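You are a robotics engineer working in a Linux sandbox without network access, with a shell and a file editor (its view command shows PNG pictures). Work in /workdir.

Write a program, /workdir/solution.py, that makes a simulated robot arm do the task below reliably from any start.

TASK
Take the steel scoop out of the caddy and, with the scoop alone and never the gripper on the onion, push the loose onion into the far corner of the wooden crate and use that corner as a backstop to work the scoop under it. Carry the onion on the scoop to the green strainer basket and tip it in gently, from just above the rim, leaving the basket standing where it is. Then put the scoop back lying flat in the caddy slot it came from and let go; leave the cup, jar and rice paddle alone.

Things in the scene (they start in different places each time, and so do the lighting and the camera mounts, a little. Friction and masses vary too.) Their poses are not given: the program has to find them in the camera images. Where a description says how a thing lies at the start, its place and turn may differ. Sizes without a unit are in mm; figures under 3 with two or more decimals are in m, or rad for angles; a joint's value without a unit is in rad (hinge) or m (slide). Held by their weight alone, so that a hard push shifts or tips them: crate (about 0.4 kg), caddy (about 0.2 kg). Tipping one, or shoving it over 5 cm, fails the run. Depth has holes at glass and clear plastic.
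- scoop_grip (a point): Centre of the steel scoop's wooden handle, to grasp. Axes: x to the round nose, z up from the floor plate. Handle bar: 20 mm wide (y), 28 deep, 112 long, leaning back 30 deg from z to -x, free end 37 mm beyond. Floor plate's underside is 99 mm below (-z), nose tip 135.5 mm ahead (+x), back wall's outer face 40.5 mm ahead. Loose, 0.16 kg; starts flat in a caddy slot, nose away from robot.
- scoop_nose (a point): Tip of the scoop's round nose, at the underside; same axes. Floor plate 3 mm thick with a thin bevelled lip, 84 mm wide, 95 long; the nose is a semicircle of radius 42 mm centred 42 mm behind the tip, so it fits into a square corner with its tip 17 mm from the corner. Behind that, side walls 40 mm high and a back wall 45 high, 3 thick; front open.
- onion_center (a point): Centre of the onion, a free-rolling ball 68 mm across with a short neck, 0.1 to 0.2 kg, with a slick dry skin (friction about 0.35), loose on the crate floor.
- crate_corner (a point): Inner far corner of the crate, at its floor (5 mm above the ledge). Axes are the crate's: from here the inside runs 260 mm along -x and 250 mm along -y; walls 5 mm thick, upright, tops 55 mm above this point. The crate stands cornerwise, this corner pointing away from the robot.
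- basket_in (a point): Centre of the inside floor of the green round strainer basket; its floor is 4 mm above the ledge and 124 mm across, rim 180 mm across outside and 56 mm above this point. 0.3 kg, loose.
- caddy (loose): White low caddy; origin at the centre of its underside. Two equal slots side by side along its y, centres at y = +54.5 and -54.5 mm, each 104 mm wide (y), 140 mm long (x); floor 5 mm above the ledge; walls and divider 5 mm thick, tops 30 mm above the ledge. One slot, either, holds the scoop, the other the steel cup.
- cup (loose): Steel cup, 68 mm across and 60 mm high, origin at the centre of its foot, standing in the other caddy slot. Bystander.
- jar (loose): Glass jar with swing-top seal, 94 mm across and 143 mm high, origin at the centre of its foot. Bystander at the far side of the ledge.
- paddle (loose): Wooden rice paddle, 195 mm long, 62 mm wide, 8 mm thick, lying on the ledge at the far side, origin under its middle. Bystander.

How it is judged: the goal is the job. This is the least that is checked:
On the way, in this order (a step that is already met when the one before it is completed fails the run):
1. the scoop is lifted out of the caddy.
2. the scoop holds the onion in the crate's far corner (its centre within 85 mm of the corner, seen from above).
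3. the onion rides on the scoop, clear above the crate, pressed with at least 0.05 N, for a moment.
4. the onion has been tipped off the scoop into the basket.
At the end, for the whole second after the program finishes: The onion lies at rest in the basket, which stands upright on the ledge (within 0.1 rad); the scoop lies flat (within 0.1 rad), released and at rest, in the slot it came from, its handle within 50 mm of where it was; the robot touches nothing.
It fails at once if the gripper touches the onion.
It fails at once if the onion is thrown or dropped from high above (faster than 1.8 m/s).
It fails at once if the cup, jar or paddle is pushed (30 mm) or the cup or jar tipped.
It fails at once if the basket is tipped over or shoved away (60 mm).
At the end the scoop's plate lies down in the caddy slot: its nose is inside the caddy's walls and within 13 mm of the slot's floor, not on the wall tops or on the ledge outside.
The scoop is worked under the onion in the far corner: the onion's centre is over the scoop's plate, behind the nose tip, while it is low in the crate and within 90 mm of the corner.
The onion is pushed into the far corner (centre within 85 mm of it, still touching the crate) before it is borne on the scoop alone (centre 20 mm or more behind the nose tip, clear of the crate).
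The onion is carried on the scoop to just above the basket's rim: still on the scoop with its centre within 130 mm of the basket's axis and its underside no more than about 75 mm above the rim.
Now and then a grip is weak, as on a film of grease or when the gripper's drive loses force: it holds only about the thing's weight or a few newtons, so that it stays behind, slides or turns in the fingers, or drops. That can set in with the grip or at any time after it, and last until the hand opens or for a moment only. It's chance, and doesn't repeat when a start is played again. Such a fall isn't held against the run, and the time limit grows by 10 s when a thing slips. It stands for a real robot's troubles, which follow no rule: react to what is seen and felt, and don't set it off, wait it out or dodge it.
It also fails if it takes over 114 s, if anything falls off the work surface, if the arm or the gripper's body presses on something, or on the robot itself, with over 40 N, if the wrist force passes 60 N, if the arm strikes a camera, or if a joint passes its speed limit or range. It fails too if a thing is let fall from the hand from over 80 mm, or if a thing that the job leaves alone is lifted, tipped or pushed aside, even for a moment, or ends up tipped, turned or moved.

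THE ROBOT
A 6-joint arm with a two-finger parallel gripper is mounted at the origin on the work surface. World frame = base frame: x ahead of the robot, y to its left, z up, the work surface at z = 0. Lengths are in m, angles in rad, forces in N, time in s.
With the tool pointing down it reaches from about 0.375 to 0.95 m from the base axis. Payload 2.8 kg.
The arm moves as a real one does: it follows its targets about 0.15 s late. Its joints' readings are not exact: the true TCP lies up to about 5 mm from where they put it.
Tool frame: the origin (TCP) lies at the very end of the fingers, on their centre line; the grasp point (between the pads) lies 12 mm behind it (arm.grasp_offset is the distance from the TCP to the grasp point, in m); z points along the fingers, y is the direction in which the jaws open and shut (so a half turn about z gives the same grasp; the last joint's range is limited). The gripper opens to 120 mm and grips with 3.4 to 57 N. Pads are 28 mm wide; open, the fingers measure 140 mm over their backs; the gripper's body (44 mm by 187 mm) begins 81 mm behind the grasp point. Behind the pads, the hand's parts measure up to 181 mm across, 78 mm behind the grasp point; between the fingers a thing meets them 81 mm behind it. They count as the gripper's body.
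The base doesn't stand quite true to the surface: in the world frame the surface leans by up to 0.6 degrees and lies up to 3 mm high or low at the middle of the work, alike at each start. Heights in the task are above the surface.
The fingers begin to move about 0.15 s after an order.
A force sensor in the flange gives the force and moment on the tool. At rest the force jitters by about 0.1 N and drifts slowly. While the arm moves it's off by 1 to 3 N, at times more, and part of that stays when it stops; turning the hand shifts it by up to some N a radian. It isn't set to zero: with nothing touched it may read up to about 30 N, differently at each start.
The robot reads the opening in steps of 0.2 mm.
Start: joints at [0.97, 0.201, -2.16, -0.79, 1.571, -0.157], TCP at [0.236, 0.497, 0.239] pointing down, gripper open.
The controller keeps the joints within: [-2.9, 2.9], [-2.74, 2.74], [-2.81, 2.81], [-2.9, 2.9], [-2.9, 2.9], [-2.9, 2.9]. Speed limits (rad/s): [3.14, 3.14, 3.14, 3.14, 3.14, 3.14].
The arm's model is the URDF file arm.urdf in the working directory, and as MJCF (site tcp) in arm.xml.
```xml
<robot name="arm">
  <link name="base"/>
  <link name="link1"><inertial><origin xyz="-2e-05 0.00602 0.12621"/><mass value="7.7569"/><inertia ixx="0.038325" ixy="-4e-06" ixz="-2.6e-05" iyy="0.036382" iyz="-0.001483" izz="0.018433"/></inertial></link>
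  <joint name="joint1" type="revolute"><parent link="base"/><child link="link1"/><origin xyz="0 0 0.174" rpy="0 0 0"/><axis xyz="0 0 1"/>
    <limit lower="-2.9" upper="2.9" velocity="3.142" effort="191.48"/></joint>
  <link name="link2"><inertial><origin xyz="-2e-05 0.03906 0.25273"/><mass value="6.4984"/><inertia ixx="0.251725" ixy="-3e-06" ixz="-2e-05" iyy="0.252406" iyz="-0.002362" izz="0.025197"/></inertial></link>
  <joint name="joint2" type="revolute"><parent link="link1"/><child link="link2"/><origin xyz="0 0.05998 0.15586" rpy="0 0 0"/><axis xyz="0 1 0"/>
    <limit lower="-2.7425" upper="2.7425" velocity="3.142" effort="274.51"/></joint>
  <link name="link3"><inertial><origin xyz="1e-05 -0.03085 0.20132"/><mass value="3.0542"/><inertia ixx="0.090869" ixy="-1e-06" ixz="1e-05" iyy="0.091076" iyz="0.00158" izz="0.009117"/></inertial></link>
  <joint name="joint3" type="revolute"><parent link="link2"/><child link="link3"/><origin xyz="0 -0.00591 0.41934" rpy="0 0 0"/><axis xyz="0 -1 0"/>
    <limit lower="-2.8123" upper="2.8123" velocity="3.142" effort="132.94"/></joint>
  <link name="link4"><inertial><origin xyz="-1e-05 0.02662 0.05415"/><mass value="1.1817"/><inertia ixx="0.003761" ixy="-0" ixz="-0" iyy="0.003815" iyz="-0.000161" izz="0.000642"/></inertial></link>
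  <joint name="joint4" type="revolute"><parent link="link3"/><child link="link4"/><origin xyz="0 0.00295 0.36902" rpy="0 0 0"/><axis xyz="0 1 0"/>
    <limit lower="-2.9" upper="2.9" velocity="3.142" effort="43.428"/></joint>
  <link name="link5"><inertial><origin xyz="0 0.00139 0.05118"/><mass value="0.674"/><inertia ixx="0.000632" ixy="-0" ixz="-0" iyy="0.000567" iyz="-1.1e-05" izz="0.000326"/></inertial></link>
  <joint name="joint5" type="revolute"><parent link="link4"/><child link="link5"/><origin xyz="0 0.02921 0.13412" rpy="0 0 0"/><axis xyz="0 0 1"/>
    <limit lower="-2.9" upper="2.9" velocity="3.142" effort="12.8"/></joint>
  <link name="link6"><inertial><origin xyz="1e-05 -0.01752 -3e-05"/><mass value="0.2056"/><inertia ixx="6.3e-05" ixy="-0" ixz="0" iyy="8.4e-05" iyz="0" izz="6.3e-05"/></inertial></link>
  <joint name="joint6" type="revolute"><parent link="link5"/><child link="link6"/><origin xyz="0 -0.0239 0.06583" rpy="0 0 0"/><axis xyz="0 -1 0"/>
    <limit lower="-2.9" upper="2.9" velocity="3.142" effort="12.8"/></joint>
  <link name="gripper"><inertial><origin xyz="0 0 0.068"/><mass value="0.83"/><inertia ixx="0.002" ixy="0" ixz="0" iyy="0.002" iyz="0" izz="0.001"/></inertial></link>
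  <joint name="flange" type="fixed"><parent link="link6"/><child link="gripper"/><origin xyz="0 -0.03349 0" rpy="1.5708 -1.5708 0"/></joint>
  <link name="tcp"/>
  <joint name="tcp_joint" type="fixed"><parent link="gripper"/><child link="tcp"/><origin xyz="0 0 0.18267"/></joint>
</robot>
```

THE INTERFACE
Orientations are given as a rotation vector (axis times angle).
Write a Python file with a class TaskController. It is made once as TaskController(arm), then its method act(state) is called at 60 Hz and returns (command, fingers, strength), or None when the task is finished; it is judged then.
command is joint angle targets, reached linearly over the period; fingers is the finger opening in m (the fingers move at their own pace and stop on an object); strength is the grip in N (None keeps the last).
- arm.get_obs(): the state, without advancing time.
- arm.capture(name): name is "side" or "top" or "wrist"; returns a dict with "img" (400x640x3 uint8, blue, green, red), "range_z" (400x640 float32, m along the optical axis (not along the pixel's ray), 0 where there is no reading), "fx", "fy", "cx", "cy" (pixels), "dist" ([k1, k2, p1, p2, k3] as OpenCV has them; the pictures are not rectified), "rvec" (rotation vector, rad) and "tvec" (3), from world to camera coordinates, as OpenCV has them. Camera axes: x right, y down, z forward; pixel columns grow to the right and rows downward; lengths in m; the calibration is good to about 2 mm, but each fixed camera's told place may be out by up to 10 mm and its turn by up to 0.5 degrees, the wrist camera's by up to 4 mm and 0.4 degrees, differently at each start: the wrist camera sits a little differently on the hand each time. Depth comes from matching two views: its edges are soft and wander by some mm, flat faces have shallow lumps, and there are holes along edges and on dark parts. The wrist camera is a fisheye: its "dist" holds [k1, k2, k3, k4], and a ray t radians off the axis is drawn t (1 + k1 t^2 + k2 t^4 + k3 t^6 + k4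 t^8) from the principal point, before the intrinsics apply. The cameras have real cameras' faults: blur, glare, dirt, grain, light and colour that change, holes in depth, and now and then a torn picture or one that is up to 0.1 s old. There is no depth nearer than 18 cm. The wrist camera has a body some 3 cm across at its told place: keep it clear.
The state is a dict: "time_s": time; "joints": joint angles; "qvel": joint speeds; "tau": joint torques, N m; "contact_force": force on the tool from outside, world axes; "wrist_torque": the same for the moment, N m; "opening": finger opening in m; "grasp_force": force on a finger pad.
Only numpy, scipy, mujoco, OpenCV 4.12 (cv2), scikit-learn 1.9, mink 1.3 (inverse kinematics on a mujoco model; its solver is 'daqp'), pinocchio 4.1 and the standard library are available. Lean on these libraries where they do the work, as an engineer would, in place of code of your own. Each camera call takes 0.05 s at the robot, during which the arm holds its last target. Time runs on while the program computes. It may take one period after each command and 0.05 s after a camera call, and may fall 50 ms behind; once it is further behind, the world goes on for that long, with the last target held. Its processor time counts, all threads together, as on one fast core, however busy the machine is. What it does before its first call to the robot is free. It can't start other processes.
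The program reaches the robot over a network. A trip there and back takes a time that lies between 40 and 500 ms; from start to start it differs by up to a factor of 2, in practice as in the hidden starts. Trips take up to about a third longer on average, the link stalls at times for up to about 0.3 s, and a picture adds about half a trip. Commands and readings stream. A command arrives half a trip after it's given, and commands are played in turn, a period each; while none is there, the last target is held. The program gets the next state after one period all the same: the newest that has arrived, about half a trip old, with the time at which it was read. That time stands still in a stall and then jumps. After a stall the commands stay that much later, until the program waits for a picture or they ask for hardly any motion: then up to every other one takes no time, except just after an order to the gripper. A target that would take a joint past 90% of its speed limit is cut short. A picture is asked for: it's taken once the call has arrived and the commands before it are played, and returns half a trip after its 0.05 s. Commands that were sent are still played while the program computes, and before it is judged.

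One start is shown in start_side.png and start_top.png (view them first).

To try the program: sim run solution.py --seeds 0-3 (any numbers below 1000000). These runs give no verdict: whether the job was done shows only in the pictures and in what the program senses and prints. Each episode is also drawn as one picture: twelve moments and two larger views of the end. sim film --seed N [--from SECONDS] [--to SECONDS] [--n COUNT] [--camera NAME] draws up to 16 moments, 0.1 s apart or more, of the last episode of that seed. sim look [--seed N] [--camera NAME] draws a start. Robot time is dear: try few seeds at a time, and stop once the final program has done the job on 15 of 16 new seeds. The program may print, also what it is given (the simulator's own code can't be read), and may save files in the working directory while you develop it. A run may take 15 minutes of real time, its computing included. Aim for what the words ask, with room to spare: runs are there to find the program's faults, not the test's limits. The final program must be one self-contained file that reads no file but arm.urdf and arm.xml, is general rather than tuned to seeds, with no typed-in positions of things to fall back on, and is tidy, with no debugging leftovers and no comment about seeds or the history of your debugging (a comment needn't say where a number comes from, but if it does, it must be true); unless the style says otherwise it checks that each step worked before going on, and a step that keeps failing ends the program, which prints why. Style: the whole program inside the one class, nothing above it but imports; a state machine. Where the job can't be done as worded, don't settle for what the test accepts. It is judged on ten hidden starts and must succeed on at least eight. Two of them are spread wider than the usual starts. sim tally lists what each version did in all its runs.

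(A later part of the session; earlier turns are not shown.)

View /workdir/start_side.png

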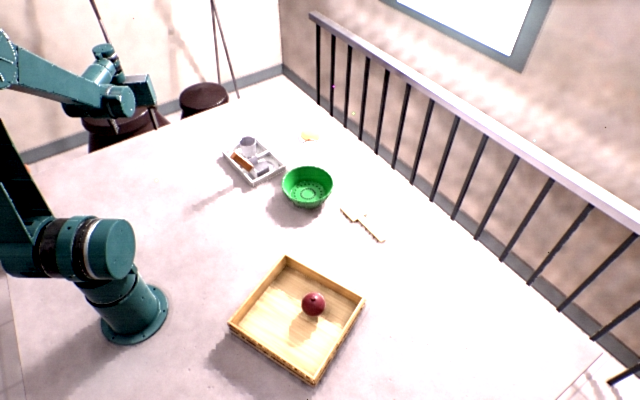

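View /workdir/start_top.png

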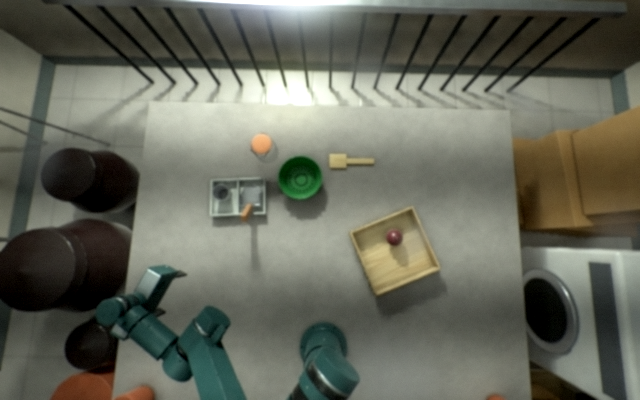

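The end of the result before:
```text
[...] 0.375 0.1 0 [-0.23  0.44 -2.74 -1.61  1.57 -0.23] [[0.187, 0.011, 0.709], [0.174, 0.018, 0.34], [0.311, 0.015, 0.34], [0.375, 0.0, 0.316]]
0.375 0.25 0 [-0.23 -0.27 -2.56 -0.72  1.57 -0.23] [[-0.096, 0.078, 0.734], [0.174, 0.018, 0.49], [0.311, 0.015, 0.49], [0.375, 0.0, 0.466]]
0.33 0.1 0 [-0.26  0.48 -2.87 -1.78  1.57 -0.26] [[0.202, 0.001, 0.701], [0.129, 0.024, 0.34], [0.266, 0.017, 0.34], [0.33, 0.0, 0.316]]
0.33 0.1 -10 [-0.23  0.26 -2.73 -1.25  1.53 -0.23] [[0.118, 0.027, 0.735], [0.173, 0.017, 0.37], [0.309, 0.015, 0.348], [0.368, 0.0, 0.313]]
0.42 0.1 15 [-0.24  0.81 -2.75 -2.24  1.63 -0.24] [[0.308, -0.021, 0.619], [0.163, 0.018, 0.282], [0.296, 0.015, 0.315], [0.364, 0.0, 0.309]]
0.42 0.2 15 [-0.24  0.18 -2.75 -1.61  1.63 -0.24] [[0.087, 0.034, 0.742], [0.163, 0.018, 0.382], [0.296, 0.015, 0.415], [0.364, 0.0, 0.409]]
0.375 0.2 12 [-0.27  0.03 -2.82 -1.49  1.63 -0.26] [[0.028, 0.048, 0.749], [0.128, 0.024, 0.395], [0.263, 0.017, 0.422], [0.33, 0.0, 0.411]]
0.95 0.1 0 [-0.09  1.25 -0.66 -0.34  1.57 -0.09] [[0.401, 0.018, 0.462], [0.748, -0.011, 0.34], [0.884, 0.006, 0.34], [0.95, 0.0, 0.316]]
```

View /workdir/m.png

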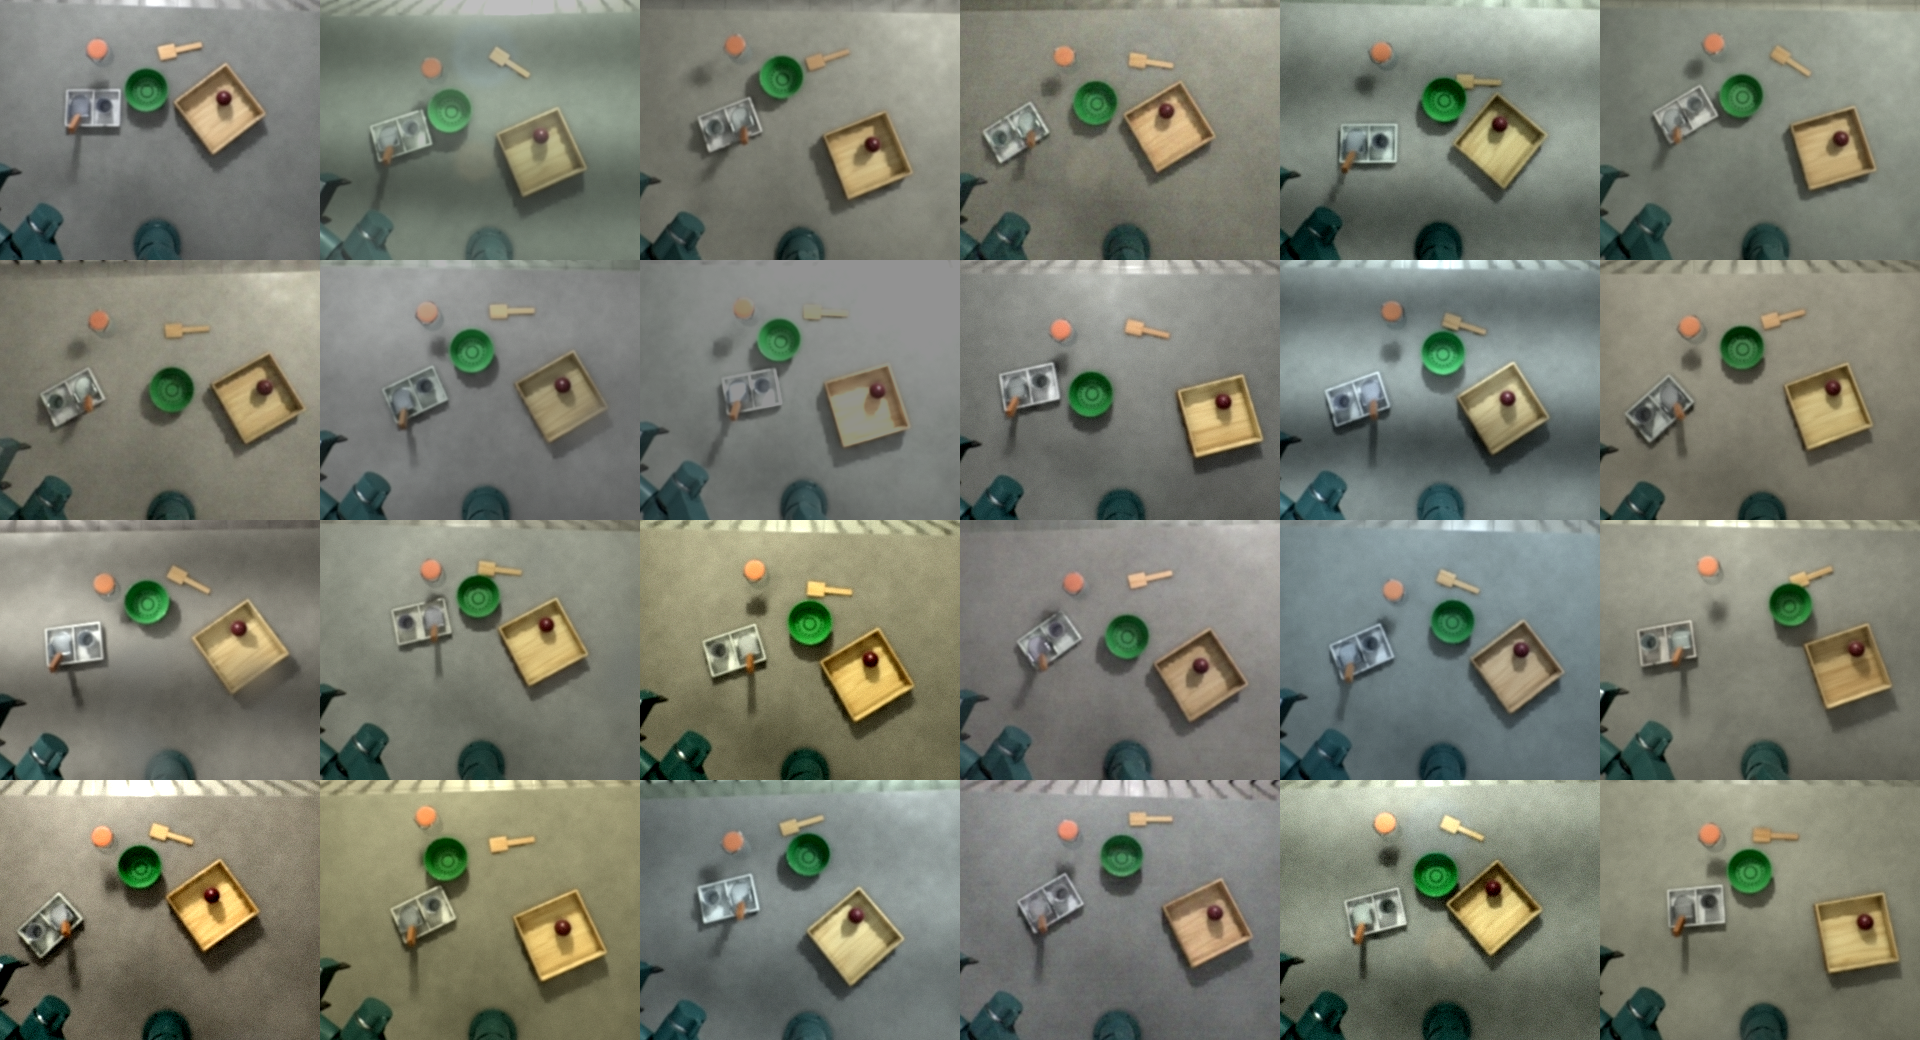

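```bash
cd /workdir; cat > solution.py <<'E'
import cv2
import mink
import mujoco
import numpy as np
from scipy.optimize import least_squares
from scipy.spatial import cKDTree
from scipy.spatial.transform import Rotation


class TaskController:
    DT = 1 / 60
    NOSE = np.array([0.1355, 0.0, -0.099])
    HEEL = np.array([0.0405, 0.0, -0.099])
    TOOL_DOWN = np.diag([1.0, -1.0, -1.0, 1.0])
    CELL = 0.005
    MAP_ORIGIN = np.array([0.1, -0.8])
    MAP_SHAPE = (190, 320)

    def __init__(self, arm):
        cv2.setNumThreads(1)
        self.arm = arm
        model = mujoco.MjModel.from_xml_path("arm.xml")
        self.robot = mink.Configuration(model)
        self.reach_task = mink.FrameTask("tcp", "site", position_cost=1.0, orientation_cost=0.3)
        self.limits = [mink.ConfigurationLimit(model, min_distance_from_limits=0.025)]
        self.shapes = self.build_shapes()
        self.rays = {}
        self.opening, self.strength = 0.12, 57.0
        self.steps = self.run()

    def act(self, state):
        self.state = state
        return next(self.steps, None)

    # ---- geometry

    @staticmethod
    def pose(xyz=(0, 0, 0), yaw=0.0, pitch=0.0):
        T = np.eye(4)
        T[:3, :3] = Rotation.from_euler("ZY", [yaw, pitch]).as_matrix()
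        T[:3, 3] = xyz
        return T

    @staticmethod
    def apply(T, points):
        return np.asarray(points) @ T[:3, :3].T + T[:3, 3]

    @staticmethod
    def yaw_of(T):
        return np.arctan2(-T[0, 1], T[1, 1])

    def box(self, low, high, step, T=np.eye(4)):
        ticks = [np.linspace(a, b, max(2, round((b - a) / step) + 1)) for a, b in zip(low, high)]
        faces = []
        for axis in range(3):
            for sign, level in ((-1, low[axis]), (1, high[axis])):
                grid = np.meshgrid(*[[level] if i == axis else ticks[i] for i in range(3)])
                points = np.stack(grid, -1).reshape(-1, 3)
                faces.append(np.c_[self.apply(T, points), np.tile(sign * T[:3, axis], (len(points), 1))])
        return np.vstack(faces)

    @staticmethod
    def revolve(start, end, step):
        (r0, z0), (r1, z1) = start, end
        length = np.hypot(r1 - r0, z1 - z0)
        rings = []
        for r, z in np.linspace(start, end, round(length / step) + 2):
            a = np.linspace(0, 2 * np.pi, round(2 * np.pi * r / step) + 1, endpoint=False)
            radial = np.c_[np.cos(a), np.sin(a), 0 * a]
            rings.append(np.c_[r * radial + [0, 0, z], (radial * (z0 - z1) + [0, 0, r1 - r0]) / length])
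        return np.vstack(rings)

    def tray(self, low, high, step):
        (x0, y0, z0), (x1, y1, z1), t = low, high, 0.005
        return np.vstack([self.box((x0, y0, z0 - t), (x1, y1, z0), step),
                          self.box((x0 - t, y0 - t, z0), (x0, y1 + t, z1), step),
                          self.box((x1, y0 - t, z0), (x1 + t, y1 + t, z1), step),
                          self.box((x0, y0 - t, z0), (x1, y0, z1), step),
                          self.box((x0, y1, z0), (x1, y1 + t, z1), step)])

    def build_shapes(self):
        s = 0.002
        nose = np.vstack([self.revolve((0, -0.096), (0.042, -0.096), s), self.revolve((0.042, -0.099), (0, -0.099), s)])
        nose = nose[nose[:, 0] > 0] + [0.0935, 0, 0, 0, 0, 0]
        scoop = np.vstack([nose, self.box((0.0405, -0.042, -0.099), (0.0935, 0.042, -0.096), s),
                           self.box((0.0405, -0.042, -0.096), (0.0435, 0.042, -0.054), s),
                           self.box((0.0435, 0.039, -0.096), (0.0935, 0.042, -0.059), s),
                           self.box((0.0435, -0.042, -0.096), (0.0935, -0.039, -0.059), s),
                           self.box((-0.014, -0.01, -0.075), (0.014, 0.01, 0.037), s, self.pose(pitch=-np.pi / 6))])
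        s = 0.003
        caddy = np.vstack([self.tray((-0.07, -0.1065, 0.005), (0.07, 0.1065, 0.03), s),
                           self.box((-0.07, -0.0025, 0.005), (0.07, 0.0025, 0.03), s)])
        basket = np.vstack([self.revolve((0, 0), (0.062, 0), s), self.revolve((0.062, 0), (0.086, 0.056), s),
                            self.revolve((0.086, 0.056), (0.09, 0.056), s), self.revolve((0.09, 0.056), (0.066, 0), s)])
        return {"scoop": scoop, "caddy": caddy, "basket": basket,
                "cup": self.revolve((0.03, 0.06), (0.034, 0.06), s),
                "crate": self.tray((-0.26, -0.25, 0), (0, 0, 0.055), 0.004)}

    # ---- arm

    def fk(self, q):
        self.robot.update(q)
        return self.robot.get_transform_frame_to_world("tcp", "site").as_matrix()

    def ik(self, T, q, rounds=30):
        self.robot.update(q)
        self.reach_task.set_target(mink.SE3.from_matrix(T))
        for _ in range(rounds):
            error = np.abs(self.reach_task.compute_error(self.robot)).max()
            if error < 2e-5:
                break
            step = mink.solve_ik(self.robot, [self.reach_task], 1.0, "daqp", damping=1e-5, limits=self.limits)
            self.robot.integrate_inplace(step, min(1.0, 0.4 / (np.abs(step).max() + 1e-9)))
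        return self.robot.q, error

    # ---- vision

    def view(self, name, shot=None):
        shot = shot or self.arm.capture(name)
        K = np.array([[shot["fx"], 0, shot["cx"]], [0, shot["fy"], shot["cy"]], [0, 0, 1]])
        if name not in self.rays:
            h, w = shot["range_z"].shape
            pixels = np.dstack(np.meshgrid(np.arange(w), np.arange(h))).astype(np.float32).reshape(-1, 1, 2)
            undistort = cv2.fisheye.undistortPoints if name == "wrist" else cv2.undistortPoints
            flat = undistort(pixels, K, np.asarray(shot["dist"], float)).reshape(h, w, 2)
            self.rays[name] = np.dstack([flat, np.ones((h, w), np.float32)])
        camera = np.eye(4)
        camera[:3, :3] = Rotation.from_rotvec(np.ravel(shot["rvec"])).as_matrix().T
        camera[:3, 3] = -camera[:3, :3] @ np.ravel(shot["tvec"])
        rays = self.rays[name] @ camera[:3, :3].T.astype(np.float32)
        cloud = rays * shot["range_z"][..., None] + camera[:3, 3].astype(np.float32)
        valid = (shot["range_z"] > 0) & (np.abs(self.rays[name][..., 0]) < 3)
        return {"img": shot["img"], "camera": camera, "rays": rays, "cloud": cloud, "valid": valid,
                "points": cloud[valid]}

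    def ledge_plane(self, points):
        near = points[(np.abs(points[:, 2]) < 0.035) & (points[:, 0] > 0.2) & (np.linalg.norm(points[:, :2], axis=1) < 0.9)]
        near = near[::max(1, len(near) // 1500)].astype(float)
        A = np.c_[near[:, :2], np.ones(len(near))]
        return least_squares(lambda p: A @ p - near[:, 2], [0, 0, np.median(near[:, 2])], lambda p: A,
                             loss="cauchy", f_scale=0.002).x

    def splat(self, points, origin, shape):
        cells = np.round((points[:, :2] - origin) / self.CELL).astype(int)
        inside = ((cells >= 0) & (cells < shape)).all(1)
        heights = np.zeros(shape, np.float32)
        np.maximum.at(heights, tuple(cells[inside].T), points[inside, 2].astype(np.float32))
        return cv2.GaussianBlur(np.minimum(heights, 0.08), (0, 0), 1.2)

    def match(self, heights, points, yaws):
        half = int(np.linalg.norm(points[:, :2], axis=1).max() / self.CELL) + 3
        best = (-1, None)
        for yaw in yaws:
            template = self.splat(self.apply(self.pose(yaw=yaw), points), -half * self.CELL, (2 * half + 1,) * 2)
            padded = cv2.copyMakeBorder(heights, *[half] * 4, cv2.BORDER_CONSTANT)
            overlap = cv2.matchTemplate(padded, template, cv2.TM_CCORR)
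            footprint = cv2.fillConvexPoly(np.zeros_like(template), cv2.convexHull(cv2.findNonZero(np.uint8(template > 0.001))), 1)
            energy = cv2.matchTemplate(padded ** 2, footprint, cv2.TM_CCORR)
            _, score, _, (col, row) = cv2.minMaxLoc(2 * overlap / (energy + (template ** 2).sum()))
            if score > best[0]:
                best = (score, self.pose([*(self.MAP_ORIGIN + self.CELL * np.array([row, col])), 0], yaw))
        return best
E
cat > t1.py <<'E'
from solution import *
import pickle,time
c=TaskController(None); L=pickle.load(open('data/p0.pkl','rb'))
for n,s,st in L:
    t=time.process_time(); v=c.view(n,s); t1=time.process_time()
    print(n,c.ledge_plane(v['points']).round(4),round(t1-t,3),round(time.process_time()-t1,3), (np.linalg.inv(c.fk(st['joints']))@v['camera'])[:3,3].round(4) if n=='wrist' else '')
v=c.view('top',L[0][1]); P=v['points'].copy(); pl=c.ledge_plane(P); P[:,2]-=P[:,:2]@pl[:2]+pl[2]
H=c.splat(P[P[:,2]<.16],c.MAP_ORIGIN,c.MAP_SHAPE)
def top(n): s=c.shapes[n]; return s[s[:,5]>.9,:3]
t=time.process_time()
print(c.match(H,top('crate')+[.13,.125,.005],np.radians(np.arange(0,90,5))))
print(c.match(H,top('basket'),[0]))
for side in(1,-1): print(c.match(H,np.vstack([top('caddy'),top('cup')+[0,-side*.0545,.005],c.shapes['scoop'][::3,:3]+[-.088,side*.0545,.104]]),np.radians(np.arange(-60,90,6))))
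print(time.process_time()-t)
t=time.process_time();q=L[0][2]['joints'];T=c.fk(q)
for i in range(100): T[0,3]+=.001;q,e=c.ik(T,q)
print(time.process_time()-t,e)
E
python t1.py
```

```text
Traceback (most recent call last):
  File "/workdir/t1.py", line 3, in <module>
    c=TaskController(None); L=pickle.load(open('data/p0.pkl','rb'))
  File "/workdir/solution.py", line 29, in __init__
    self.steps = self.run()
                 ^^^^^^^^
AttributeError: 'TaskController' object has no attribute 'run'
```

```bash
cd /workdir; printf '\n    def run(self):\n        yield\n' >> solution.py; python t1.py
```

```text
top [-0.0003  0.0113 -0.0048] 0.03 0.009 
side [-0.0007  0.003  -0.0119] 0.033 0.008 
wrist [-0.0038  0.003  -0.0024] 0.019 0.005 [ 0.0671  0.0202 -0.1625]
top [ 0.0002  0.0113 -0.0052] 0.006 0.009 
wrist [-0.0023  0.0072 -0.0031] 0.005 0.005 [ 0.0671  0.0201 -0.1625]
wrist [-0.0018  0.0071 -0.0032] 0.005 0.005 [ 0.0671  0.0202 -0.1625]
top [-0.0007  0.0116 -0.0045] 0.006 0.009 
wrist [-0.0022  0.0088 -0.0014] 0.004 0.005 [ 0.0671  0.0201 -0.1624]
wrist [-0.0018  0.0087 -0.0016] 0.005 0.005 [ 0.0671  0.0202 -0.1625]
top [ 0.0003  0.0113 -0.0052] 0.006 0.008 
wrist [ 0.0002  0.0106 -0.0009] 0.004 0.005 [ 0.0672  0.0201 -0.1626]
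wrist [-0.0003  0.0108 -0.0006] 0.004 0.005 [ 0.0672  0.0202 -0.1625]
top [-0.0004  0.0115 -0.0048] 0.006 0.008 
(0.7167618274688721, array([[ 0.57357644, -0.81915204,  0.        ,  0.51      ],
       [ 0.81915204,  0.57357644,  0.        , -0.185     ],
       [ 0.        ,  0.        ,  1.        ,  0.        ],
       [ 0.        ,  0.        ,  0.        ,  1.        ]]))
(0.7181540727615356, array([[1.   , 0.   , 0.   , 0.505],
       [0.   , 1.   , 0.   , 0.15 ],
       [0.   , 0.   , 1.   , 0.   ],
       [0.   , 0.   , 0.   , 1.   ]]))
(0.9177020788192749, array([[ 0.95105652, -0.30901699,  0.        ,  0.51      ],
       [ 0.30901699,  0.95105652,  0.        ,  0.405     ],
       [ 0.        ,  0.        ,  1.        ,  0.        ],
       [ 0.        ,  0.        ,  0.        ,  1.        ]]))
(0.7936677932739258, array([[ 0.95105652, -0.30901699,  0.        ,  0.545     ],
       [ 0.30901699,  0.95105652,  0.        ,  0.305     ],
       [ 0.        ,  0.        ,  1.        ,  0.        ],
       [ 0.        ,  0.        ,  0.        ,  1.        ]]))
0.42556038099999993
0.007830150000000202 8.280027917690501e-07
```

```bash
cd /workdir; python - <<'E'
s=open('solution.py').read()
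s=s[:s.index('    def run(self)')]
s+='''    def fit(self, points, eye, name, T, gates=(0.02, 0.012, 0.007, 0.004, 0.003), free=(0, 1, 2, 3, 4, 5)):
        shape, free = self.shapes[name], list(free)
        inverse = np.linalg.inv(T)
        shape = shape[((self.apply(inverse, eye) - shape[:, :3]) * shape[:, 3:]).sum(1) > 0]
        tree, centre = cKDTree(shape[:, :3]), shape[:, :3].mean(0)
        local = self.apply(inverse, points)
        local = local[((local > tree.mins - gates[0]) & (local < tree.maxes + gates[0])).all(1)]
        local = local[::max(1, len(local) // 1500)]
        for gate in np.repeat(gates, 3):
            distance, index = tree.query(local, distance_upper_bound=gate + 0.002)
            hit = np.isfinite(distance)
            if hit.sum() < 40:
                return T, 0.0
            p, gap, normal = local[hit], local[hit] - shape[index[hit], :3], shape[index[hit], 3:]
            across = gap - normal * (gap * normal).sum(1, keepdims=True)
            gap -= across * np.minimum(1, 0.002 / (np.linalg.norm(across, axis=1, keepdims=True) + 1e-9))
            size = np.linalg.norm(gap, axis=1)
            way = gap / (size[:, None] + 1e-12)
            J = np.c_[way, np.cross(p - centre, way) / 0.05][:, free]
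            weighted = J.T / (1 + (2 * size / gate) ** 2)
            step = np.zeros(6)
            step[free] = -np.linalg.solve(weighted @ J + 2 * np.eye(len(free)), weighted @ size)
            move = np.eye(4)
            move[:3, :3] = Rotation.from_rotvec(step[3:] / 0.05).as_matrix()
            move[:3, 3] = centre + step[:3] - move[:3, :3] @ centre
            local, inverse = self.apply(move, local), move @ inverse
        seen = cKDTree(local).query(shape[::7, :3], distance_upper_bound=0.005)[0]
        return np.linalg.inv(inverse), np.isfinite(seen).mean()

    def hold(self, seconds):
        for _ in range(round(seconds / self.DT)):
            yield self.q, self.opening, self.strength

    def move(self, goal, speed=0.25, turn=1.0, held=np.eye(4)):
        start = self.fk(self.q) @ held
        spin = Rotation.from_matrix(goal[:3, :3] @ start[:3, :3].T).as_rotvec()
        length = np.linalg.norm(goal[:3, 3] - start[:3, 3])
        seconds = max(length / speed, np.linalg.norm(spin) / turn, np.sqrt(length / 0.25), 0.15)
        for t in np.linspace(0, 1, int(seconds / self.DT) + 2)[1:]:
            s = t * t * (3 - 2 * t)
            T = np.eye(4)
            T[:3, :3] = Rotation.from_rotvec(s * spin).as_matrix() @ start[:3, :3]
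            T[:3, 3] = start[:3, 3] + s * (goal[:3, 3] - start[:3, 3])
            self.q, _ = self.ik(T @ np.linalg.inv(held), self.q, 4)
            yield self.q, self.opening, self.strength

    def run(self):
        yield
'''
open('solution.py','w').write(s)
E
cat > tail2.py <<'E'

import pickle,os
Base=TaskController
class TaskController(Base):
    def view(c,name,shot=None):
        shot=c.arm.capture(name); c.log.append((name,shot,c.arm.get_obs())); print(len(c.log)-1,name,c.state['time_s']); return Base.view(c,name,shot)
    def act(c,st):
        r=Base.act(c,st)
        c.tr.append((st,r))
        if r is None: pickle.dump((c.log,c.tr),open('data/g.pkl','wb'))
        return r
    tr=[]
    def look(c):
        yield from c.hold(.35)
        return c.view('wrist')
    def run(c):
        c.log=[]; c.q=np.array(c.state['joints'])
        S=c.pose([.51,.405,0],np.radians(18))@c.pose([-.088,.0545,.104])
        yield from c.move(S@c.pose([.03,0.02,.085])@c.TOOL_DOWN)
        v=yield from c.look()
        pl=c.ledge_plane(v['points']); P=v['points']; h=P[:,2]-P[:,:2]@pl[:2]-pl[2]
        S[2,3]+=S[:2,3]@pl[:2]+pl[2]
        C=c.pose([.51,.405,S[2,3]-.104],np.radians(18))
        C,sc=c.fit(P[(h>.012)&(h<.035)],v['camera'][:3,3],'caddy',C,free=(0,1,5)); print(C,sc)
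        S=C@c.pose([-.088,.0545,.104])
        S,sc=c.fit(P[h>.035],v['camera'][:3,3],'scoop',S,free=(0,1,5)); print(S,sc,np.linalg.inv(C)@S)
        c.opening=.06
        G=c.pose([0,0,-.0115])@c.TOOL_DOWN
        yield from c.move(S@c.pose([0,0,.07])@G)
        yield from c.look()
        yield from c.move(S@G,.1)
        yield from c.look()
        c.opening=0
        yield from c.hold(.8)
        yield from c.look(); print(c.state)
        yield from c.move(S@c.pose([0,0,.1])@G,.1)
        yield from c.look()
        yield from c.move(c.pose([.4,-.12,.21],-.1,.15)@G,.25)
        yield from c.look()
        c.view('top');c.view('side')
        yield from c.move(S@c.pose([0,0,.1])@G,.25)
        yield from c.move(S@c.pose([0,0,.004])@G,.1)
        yield from c.look()
        yield from c.move(S@c.pose([0,0,-.001])@G,.004)
        yield from c.hold(.5)
        c.opening=.06
        yield from c.hold(.8)
        yield from c.move(S@c.pose([0,0,.08])@G,.1)
        yield from c.look()
E
cat solution.py tail2.py > probe2.py; sim run probe2.py --seeds 1; python - <<'E'
import pickle,show,cv2,numpy as np
L,tr=pickle.load(open('/workdir/data/g.pkl','rb'))
cv2.imwrite('/workdir/m.png',np.vstack([show.vis(L[i][1],L[i][0],lo,hi) for i,lo,hi in [(0,-.02,.14),(3,-.01,.07),(4,.08,.18),(5,0,.2)]]))
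E
```

View /workdir/m.png

```text
seed 1: ran (20.05 s, 0.09 s of it while the program computed)
  peaks (forces smoothed over 0.04 s; joint_speed as a share of its limit): {'wrist_N': 5.69, 'joint_speed': 0.27}
  printed:
    0 wrist 1.175
    [[ 0.94140861 -0.33726819  0.          0.50504971]
     [ 0.33726819  0.94140861  0.          0.39723583]
     [ 0.          0.          1.         -0.00199859]
     [ 0.          0.          0.          1.        ]] 0.35771543086172347
    [[ 0.94399354 -0.32996392  0.          0.40985751]
     [ 0.32996392  0.94399354  0.          0.42420094]
     [ 0.          0.          1.          0.10200141]
     [ 0.          0.          0.          1.        ]] 0.34858681022880217 [[ 0.99996998  0.00774812  0.         -0.08052028]
     [-0.00774812  0.99996998  0.          0.05749049]
     [ 0.          0.          1.          0.104     ]
     [ 0.          0.          0.          1.        ]]
    1 wrist 2.3917
    2 wrist 3.7833
    3 wrist 5.2583
    {'time_s': 5.2583, 'joints': array([ 0.6555459 ,  0.61762787, -2.13303099, -1.17988507,  1.57178471,
            0.31902562]), 'qvel': array([0.00133178, 0.00034666, 0.0003125 , 0.00147599, 0.00022791,
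           0.00111129]), 'tau': array([-10.32414568, -14.93334075,   2.13644369,  -6.79337227,
            -0.16497731,  -0.66274475]), 'contact_force': array([ -1.79560413, -10.97122355,  -3.7579716 ]), 'wrist_torque': array([ 0.12501631,  0.17811365, -0.15870431]), 'grasp_force': 56.69453144073486, 'opening': 0.01978}
    4 wrist 6.9333
    5 wrist 9.7917
    6 top 9.7917
    7 side 9.7917
    8 wrist 14.2667
    9 wrist 18.325
seed 1 drawn, picture: /workdir/pics/film_2_1.png
1 run
```

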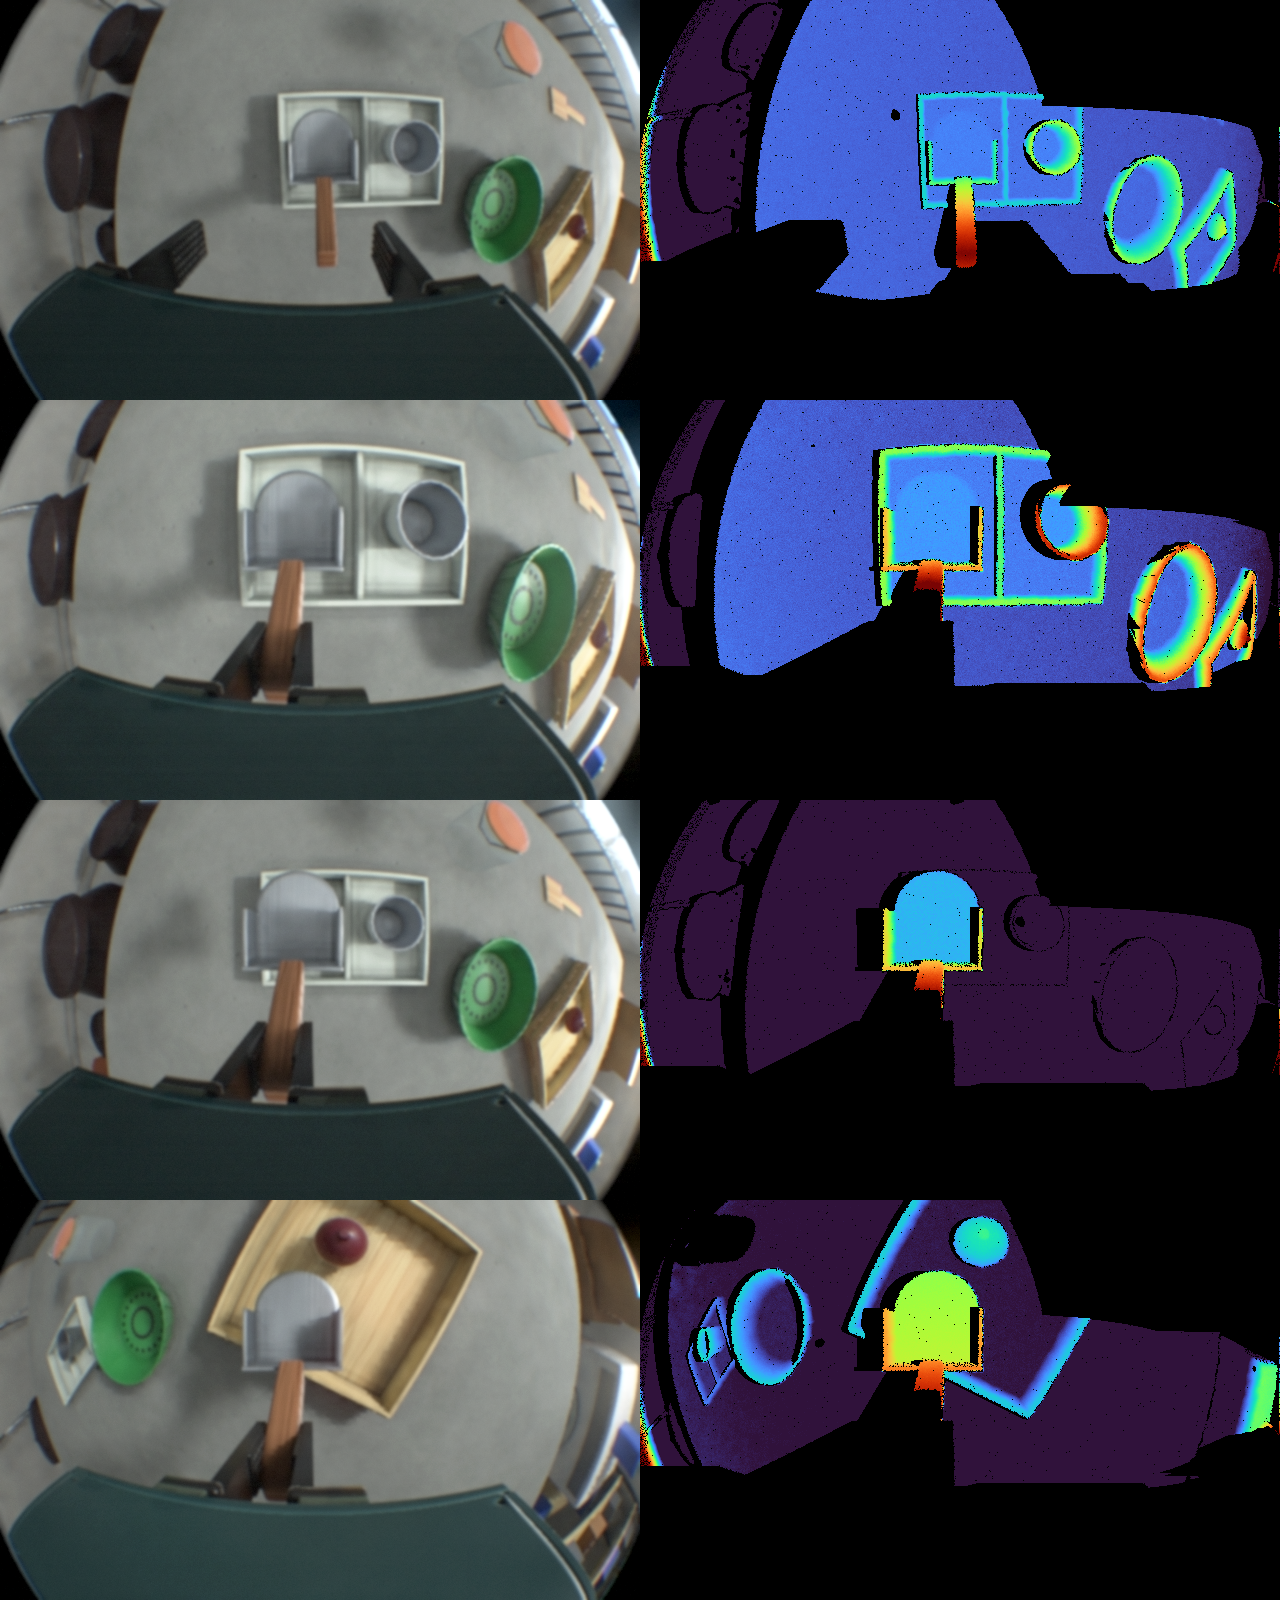

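```bash
cd /workdir; cat > t2.py <<'E'
from solution import *
import pickle,time
np.set_printoptions(precision=2,suppress=True,linewidth=150)
c=TaskController(None); L,tr=pickle.load(open('data/g.pkl','rb'))
G=c.pose([0,0,-.0115])@c.TOOL_DOWN
def d(T): return np.r_[T[:3,3]*1e3,Rotation.from_matrix(T[:3,:3]).as_rotvec(degrees=True)]
ims=[]
for i in (2,3,4,5,8):
    v=c.view('wrist',L[i][1]); T=c.fk(L[i][2]['joints']); S0=T@np.linalg.inv(G)
    t=time.process_time(); S,sc=c.fit(v['points'],v['camera'][:3,3],'scoop',S0,gates=(.008,.005,.003,.002)); print(i,d(np.linalg.inv(S0)@S),sc,time.process_time()-t, (c.apply(np.linalg.inv(S0)@S,c.NOSE)-c.NOSE)*1e3)
    if i==4:
        p=c.apply(np.linalg.inv(S),v['points']); p=p[(abs(p-[.06,0,-.05])<[.1,.06,.07]).all(1)]
        for a,b,sel in((0,1,p[:,2]<0),(0,2,abs(p[:,1])<.008),(1,2,abs(p[:,0]-.07)<.015)):
            im=np.zeros((600,640,3),np.uint8); o=[-.005,-.07,-.13] 
            for P,col in((c.shapes['scoop'][:,:3],(0,0,150)),(p[sel],(0,255,0))):
                u=((P-o)*4200).astype(int); k=(u[:,a]>=0)&(u[:,a]<640)&(u[:,b]>=0)&(u[:,b]<600); im[599-u[k,b],u[k,a]]=col
            ims.append(im)
cv2.imwrite('m.png',np.hstack(ims))
for st,r in tr[::12]:
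    T=c.fk(st['joints']); print(round(st['time_s'],2),T[:3,3]*1e3,st['contact_force'],st['wrist_torque']@T[:3,:3],round(st['grasp_force']),round(st['opening']*1e3,1))
E
python t2.py
```

View /workdir/m.png

```text
2 [-0.08 -1.12 -0.68  0.33  0.31 -0.01] 0.6506024096385542 0.0434382299999998 [-0.61 -0.59 -1.41]
3 [ 0.43  4.19 -0.18  0.12  0.05 -0.83] 0.6216867469879518 0.04719720399999994 [ 0.32  2.45 -0.31]
4 [-0.15  3.82 -0.97  0.    0.12 -0.78] 0.672289156626506 0.05076288799999995 [-0.37  1.97 -1.26]
5 [ 0.22  4.14 -0.11  0.15  0.03 -0.73] 0.6674698795180722 0.05870201800000019 [ 0.15  2.69 -0.19]
8 [ 0.5   3.74  0.13  0.26  0.12 -0.73] 0.6277108433734939 0.05801329700000002 [ 0.29  2.47 -0.16]
0.0 [233.63 493.05 234.44] [  1.71 -10.87  -4.93] [-0.   -0.12  0.14] 0 120.1
0.11 [233.69 493.14 234.6 ] [  1.9  -10.84  -4.67] [-0.01 -0.11  0.14] 0 120.1
0.31 [237.64 491.32 234.41] [  0.67 -10.18  -3.67] [ 0.06 -0.15  0.14] 0 120.1
0.51 [274.35 482.86 223.94] [ 0.19 -9.95 -3.45] [ 0.03 -0.13  0.15] 0 120.1
0.71 [334.02 472.67 210.02] [ -0.09 -11.25  -5.95] [-0.01 -0.11  0.17] 0 120.1
0.91 [391.9  462.33 196.29] [ -0.51 -10.81  -5.48] [-0.06 -0.06  0.18] 0 120.1
1.11 [423.46 456.22 188.41] [ -1.32 -11.59  -5.33] [-0.08 -0.06  0.19] 0 120.1
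1.73 [431.53 457.88 188.93] [ -1.76 -11.64  -4.64] [-0.03 -0.11  0.19] 0 120.1
1.93 [432.64 458.27 189.67] [ -1.64 -11.51  -4.91] [-0.01 -0.11  0.19] 0 120.1
2.12 [422.9  443.19 175.12] [ -1.86 -11.06  -5.29] [-0.04 -0.14  0.19] 0 75.0
2.33 [412.26 427.18 161.4 ] [ -1.76 -11.84  -5.1 ] [-0.05 -0.15  0.19] 0 60.3
2.85 [409.93 424.33 160.16] [ -1.24 -11.15  -4.77] [-0.03 -0.11  0.19] 0 60.0
3.05 [410.17 424.52 160.66] [ -1.52 -11.48  -5.19] [-0.03 -0.11  0.19] 0 60.0
3.25 [411.07 425.29 148.68] [ -0.97 -10.93  -5.11] [-0.03 -0.13  0.19] 0 60.0
3.45 [410.5  424.74 120.17] [ -1.5  -11.21  -4.23] [-0.04 -0.1   0.19] 0 60.0
3.65 [409.91 424.31  96.97] [ -1.53 -11.44  -5.71] [-0.02 -0.11  0.19] 0 60.0
4.17 [410.09 424.47  90.96] [ -1.49 -11.26  -4.82] [-0.02 -0.11  0.19] 0 60.0
4.38 [410.03 424.4   90.73] [ -1.47 -11.12  -4.8 ] [-0.03 -0.12  0.19] 0 60.0
4.58 [409.99 424.38  90.66] [ -1.33 -11.24  -4.82] [-0.03 -0.11  0.19] 0 33.6
4.78 [409.76 424.19  90.51] [ -1.75 -10.97  -3.64] [ 0.16 -0.13  0.16] 57 19.8
4.97 [409.77 424.19  90.5 ] [ -1.74 -11.2   -3.9 ] [ 0.17 -0.14  0.15] 57 19.8
5.17 [409.76 424.2   90.51] [ -1.75 -11.04  -4.  ] [ 0.18 -0.14  0.16] 57 19.8
5.7 [409.77 424.2   90.52] [ -1.57 -11.05  -4.01] [ 0.17 -0.13  0.16] 57 19.8
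5.9 [409.77 424.21  90.52] [ -1.62 -10.99  -3.85] [ 0.17 -0.13  0.16] 57 19.8
6.1 [408.18 422.84  96.73] [ -1.91 -10.93  -7.37] [ 0.01 -0.24  0.18] 57 19.8
6.3 [407.44 421.99 121.9 ] [ -0.93 -11.5   -6.93] [-0.03 -0.17  0.18] 57 19.8
6.5 [406.54 421.5  150.12] [ -1.17 -11.75  -6.58] [-0.   -0.19  0.19] 57 19.8
6.7 [406.81 421.61 174.91] [ -2.18 -12.48  -5.88] [-0.03 -0.2   0.19] 57 19.8
6.9 [408.86 423.25 188.1 ] [ -1.35 -11.33  -6.25] [-0.01 -0.18  0.19] 57 19.8
7.42 [409.85 423.95 190.23] [ -1.79 -11.75  -6.58] [-0.02 -0.21  0.19] 57 19.8
7.62 [410.25 423.75 191.39] [ -2.35 -10.75  -7.33] [ 0.08 -0.28  0.18] 57 19.8
7.83 [409.82 403.84 191.08] [-2.21 -9.93 -5.76] [ 0.02 -0.21  0.18] 57 19.8
8.03 [409.11 364.22 191.65] [-2.01 -9.6  -6.03] [ 0.03 -0.16  0.18] 57 19.8
8.22 [408.28 308.95 192.85] [ -2.14 -10.55  -6.55] [ 0.01 -0.16  0.18] 57 19.8
8.43 [409.48 243.27 196.12] [ -1.59 -11.01  -5.81] [-0.   -0.11  0.19] 57 19.8
8.62 [407.93 170.74 197.35] [ -1.6  -10.3   -6.31] [-0.03 -0.11  0.18] 57 19.8
8.82 [406.48  96.96 198.59] [ -2.   -11.92  -6.39] [-0.04 -0.1   0.19] 57 19.8
9.03 [404.95  26.43 199.68] [ -2.39 -11.74  -6.61] [-0.06 -0.06  0.19] 57 19.8
9.22 [398.2  -33.85 197.3 ] [ -2.16 -10.75  -6.92] [-0.06 -0.12  0.18] 57 19.8
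9.43 [398.61 -82.01 201.22] [ -2.91 -10.91  -6.32] [-0.09 -0.03  0.18] 57 19.8
9.62 [ 397.84 -111.06  201.25] [ -2.65 -11.7   -5.45] [-0.1   0.02  0.19] 57 19.8
10.8 [ 398.29 -119.83  198.62] [ -2.85 -10.83  -6.  ] [-0.03  0.01  0.18] 57 19.8
11.0 [ 398.29 -119.83  198.62] [ -2.77 -10.97  -6.09] [-0.03  0.01  0.18] 57 19.8
11.2 [ 399.01 -117.59  198.66] [ -2.86 -11.61  -5.74] [-0.1   0.01  0.19] 57 19.8
11.4 [398.03 -90.16 196.32] [ -2.63 -11.86  -6.95] [-0.09 -0.03  0.19] 57 19.8
11.6 [399.86 -45.34 196.21] [ -3.45 -11.46  -6.32] [-0.08 -0.02  0.19] 57 19.8
11.8 [401.65  13.91 195.82] [ -2.18 -11.23  -6.63] [-0.08 -0.06  0.2 ] 57 19.8
12.0 [400.96  82.91 195.1 ] [ -1.57 -12.43  -7.1 ] [-0.02 -0.13  0.19] 57 19.8
12.2 [402.17 155.74 193.51] [ -2.08 -10.86  -5.52] [-0.04 -0.08  0.19] 57 19.8
12.4 [403.82 228.44 192.15] [ -1.47 -11.98  -5.33] [-0.02 -0.11  0.19] 57 19.8
12.6 [405.14 296.37 190.83] [ -1.82 -10.91  -5.71] [ 0.   -0.14  0.19] 57 19.8
12.8 [406.16 354.6  189.86] [ -1.3  -11.41  -6.21] [ 0.   -0.16  0.19] 57 19.8
13.0 [408.38 397.74 190.41] [ -1.4  -11.86  -5.39] [ 0.04 -0.14  0.19] 57 19.8
13.2 [409.2  419.69 190.07] [ -1.71 -11.07  -5.89] [ 0.05 -0.18  0.19] 57 19.8
13.4 [408.71 422.69 183.62] [ -2.12 -12.29  -6.7 ] [-0.06 -0.33  0.19] 57 19.8
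13.6 [412.34 425.76 166.43] [ -1.58 -11.92  -6.13] [-0.02 -0.22  0.18] 57 19.8
13.8 [412.12 425.59 137.45] [ -1.04 -12.09  -6.32] [-0.03 -0.21  0.19] 57 19.8
14.0 [411.86 425.38 110.66] [ -1.23 -11.71  -6.41] [-0.03 -0.2   0.19] 57 19.8
14.2 [410.59 424.37  96.08] [ -1.12 -11.43  -6.51] [-0.03 -0.22  0.19] 57 19.8
14.72 [409.93 424.37  94.73] [ -1.48 -11.35  -6.26] [-0.03 -0.21  0.18] 57 19.8
14.93 [409.84 424.27  94.54] [ -1.4  -11.53  -6.12] [-0.02 -0.2   0.18] 57 19.8
15.12 [409.82 424.27  94.14] [ -1.48 -11.55  -6.  ] [-0.02 -0.21  0.19] 57 19.8
15.32 [409.8  424.25  93.23] [ -1.28 -11.52  -6.34] [-0.03 -0.21  0.19] 57 19.8
15.53 [409.81 424.25  92.13] [ -1.45 -11.45  -6.27] [-0.02 -0.21  0.19] 57 19.8
15.72 [409.78 424.25  90.97] [ -1.47 -11.74  -6.31] [-0.03 -0.21  0.19] 57 19.8
15.93 [410.11 424.56  90.53] [ -2.06 -11.57  -4.42] [-0.01 -0.22  0.18] 57 19.8
16.12 [410.34 424.73  90.36] [ -2.54 -12.13  -1.86] [ 0.01 -0.26  0.18] 57 19.8
16.32 [410.4  424.79  90.31] [ -2.46 -12.37  -0.54] [ 0.   -0.27  0.18] 57 19.8
16.52 [410.44 424.83  90.27] [ -2.76 -12.46  -0.05] [ 0.01 -0.28  0.18] 57 19.8
16.73 [410.22 424.52  89.81] [ -1.66 -11.02  -4.49] [-0.01 -0.09  0.19] 0 23.0
16.93 [409.22 423.78  88.68] [ -1.49 -11.44  -4.84] [-0.02 -0.11  0.19] 0 58.4
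17.12 [409.24 423.77  88.68] [ -1.56 -11.32  -4.54] [-0.02 -0.11  0.19] 0 60.0
17.32 [409.26 423.77  88.7 ] [ -1.65 -11.41  -4.75] [-0.03 -0.11  0.19] 0 60.0
17.52 [409.13 423.68  88.62] [ -0.91 -11.13  -4.15] [-0.01 -0.06  0.19] 0 60.0
17.73 [408.06 422.8  104.23] [ -0.92 -10.33  -5.06] [-0.03 -0.1   0.19] 0 60.0
17.93 [406.04 421.37 130.7 ] [ -1.51 -11.31  -5.29] [-0.02 -0.14  0.19] 0 60.0
18.12 [406.73 421.86 156.51] [ -1.3  -11.82  -4.35] [-0.04 -0.12  0.2 ] 0 60.0
18.32 [408.56 423.32 168.21] [ -1.27 -11.66  -4.6 ] [-0.04 -0.11  0.19] 0 60.0
```

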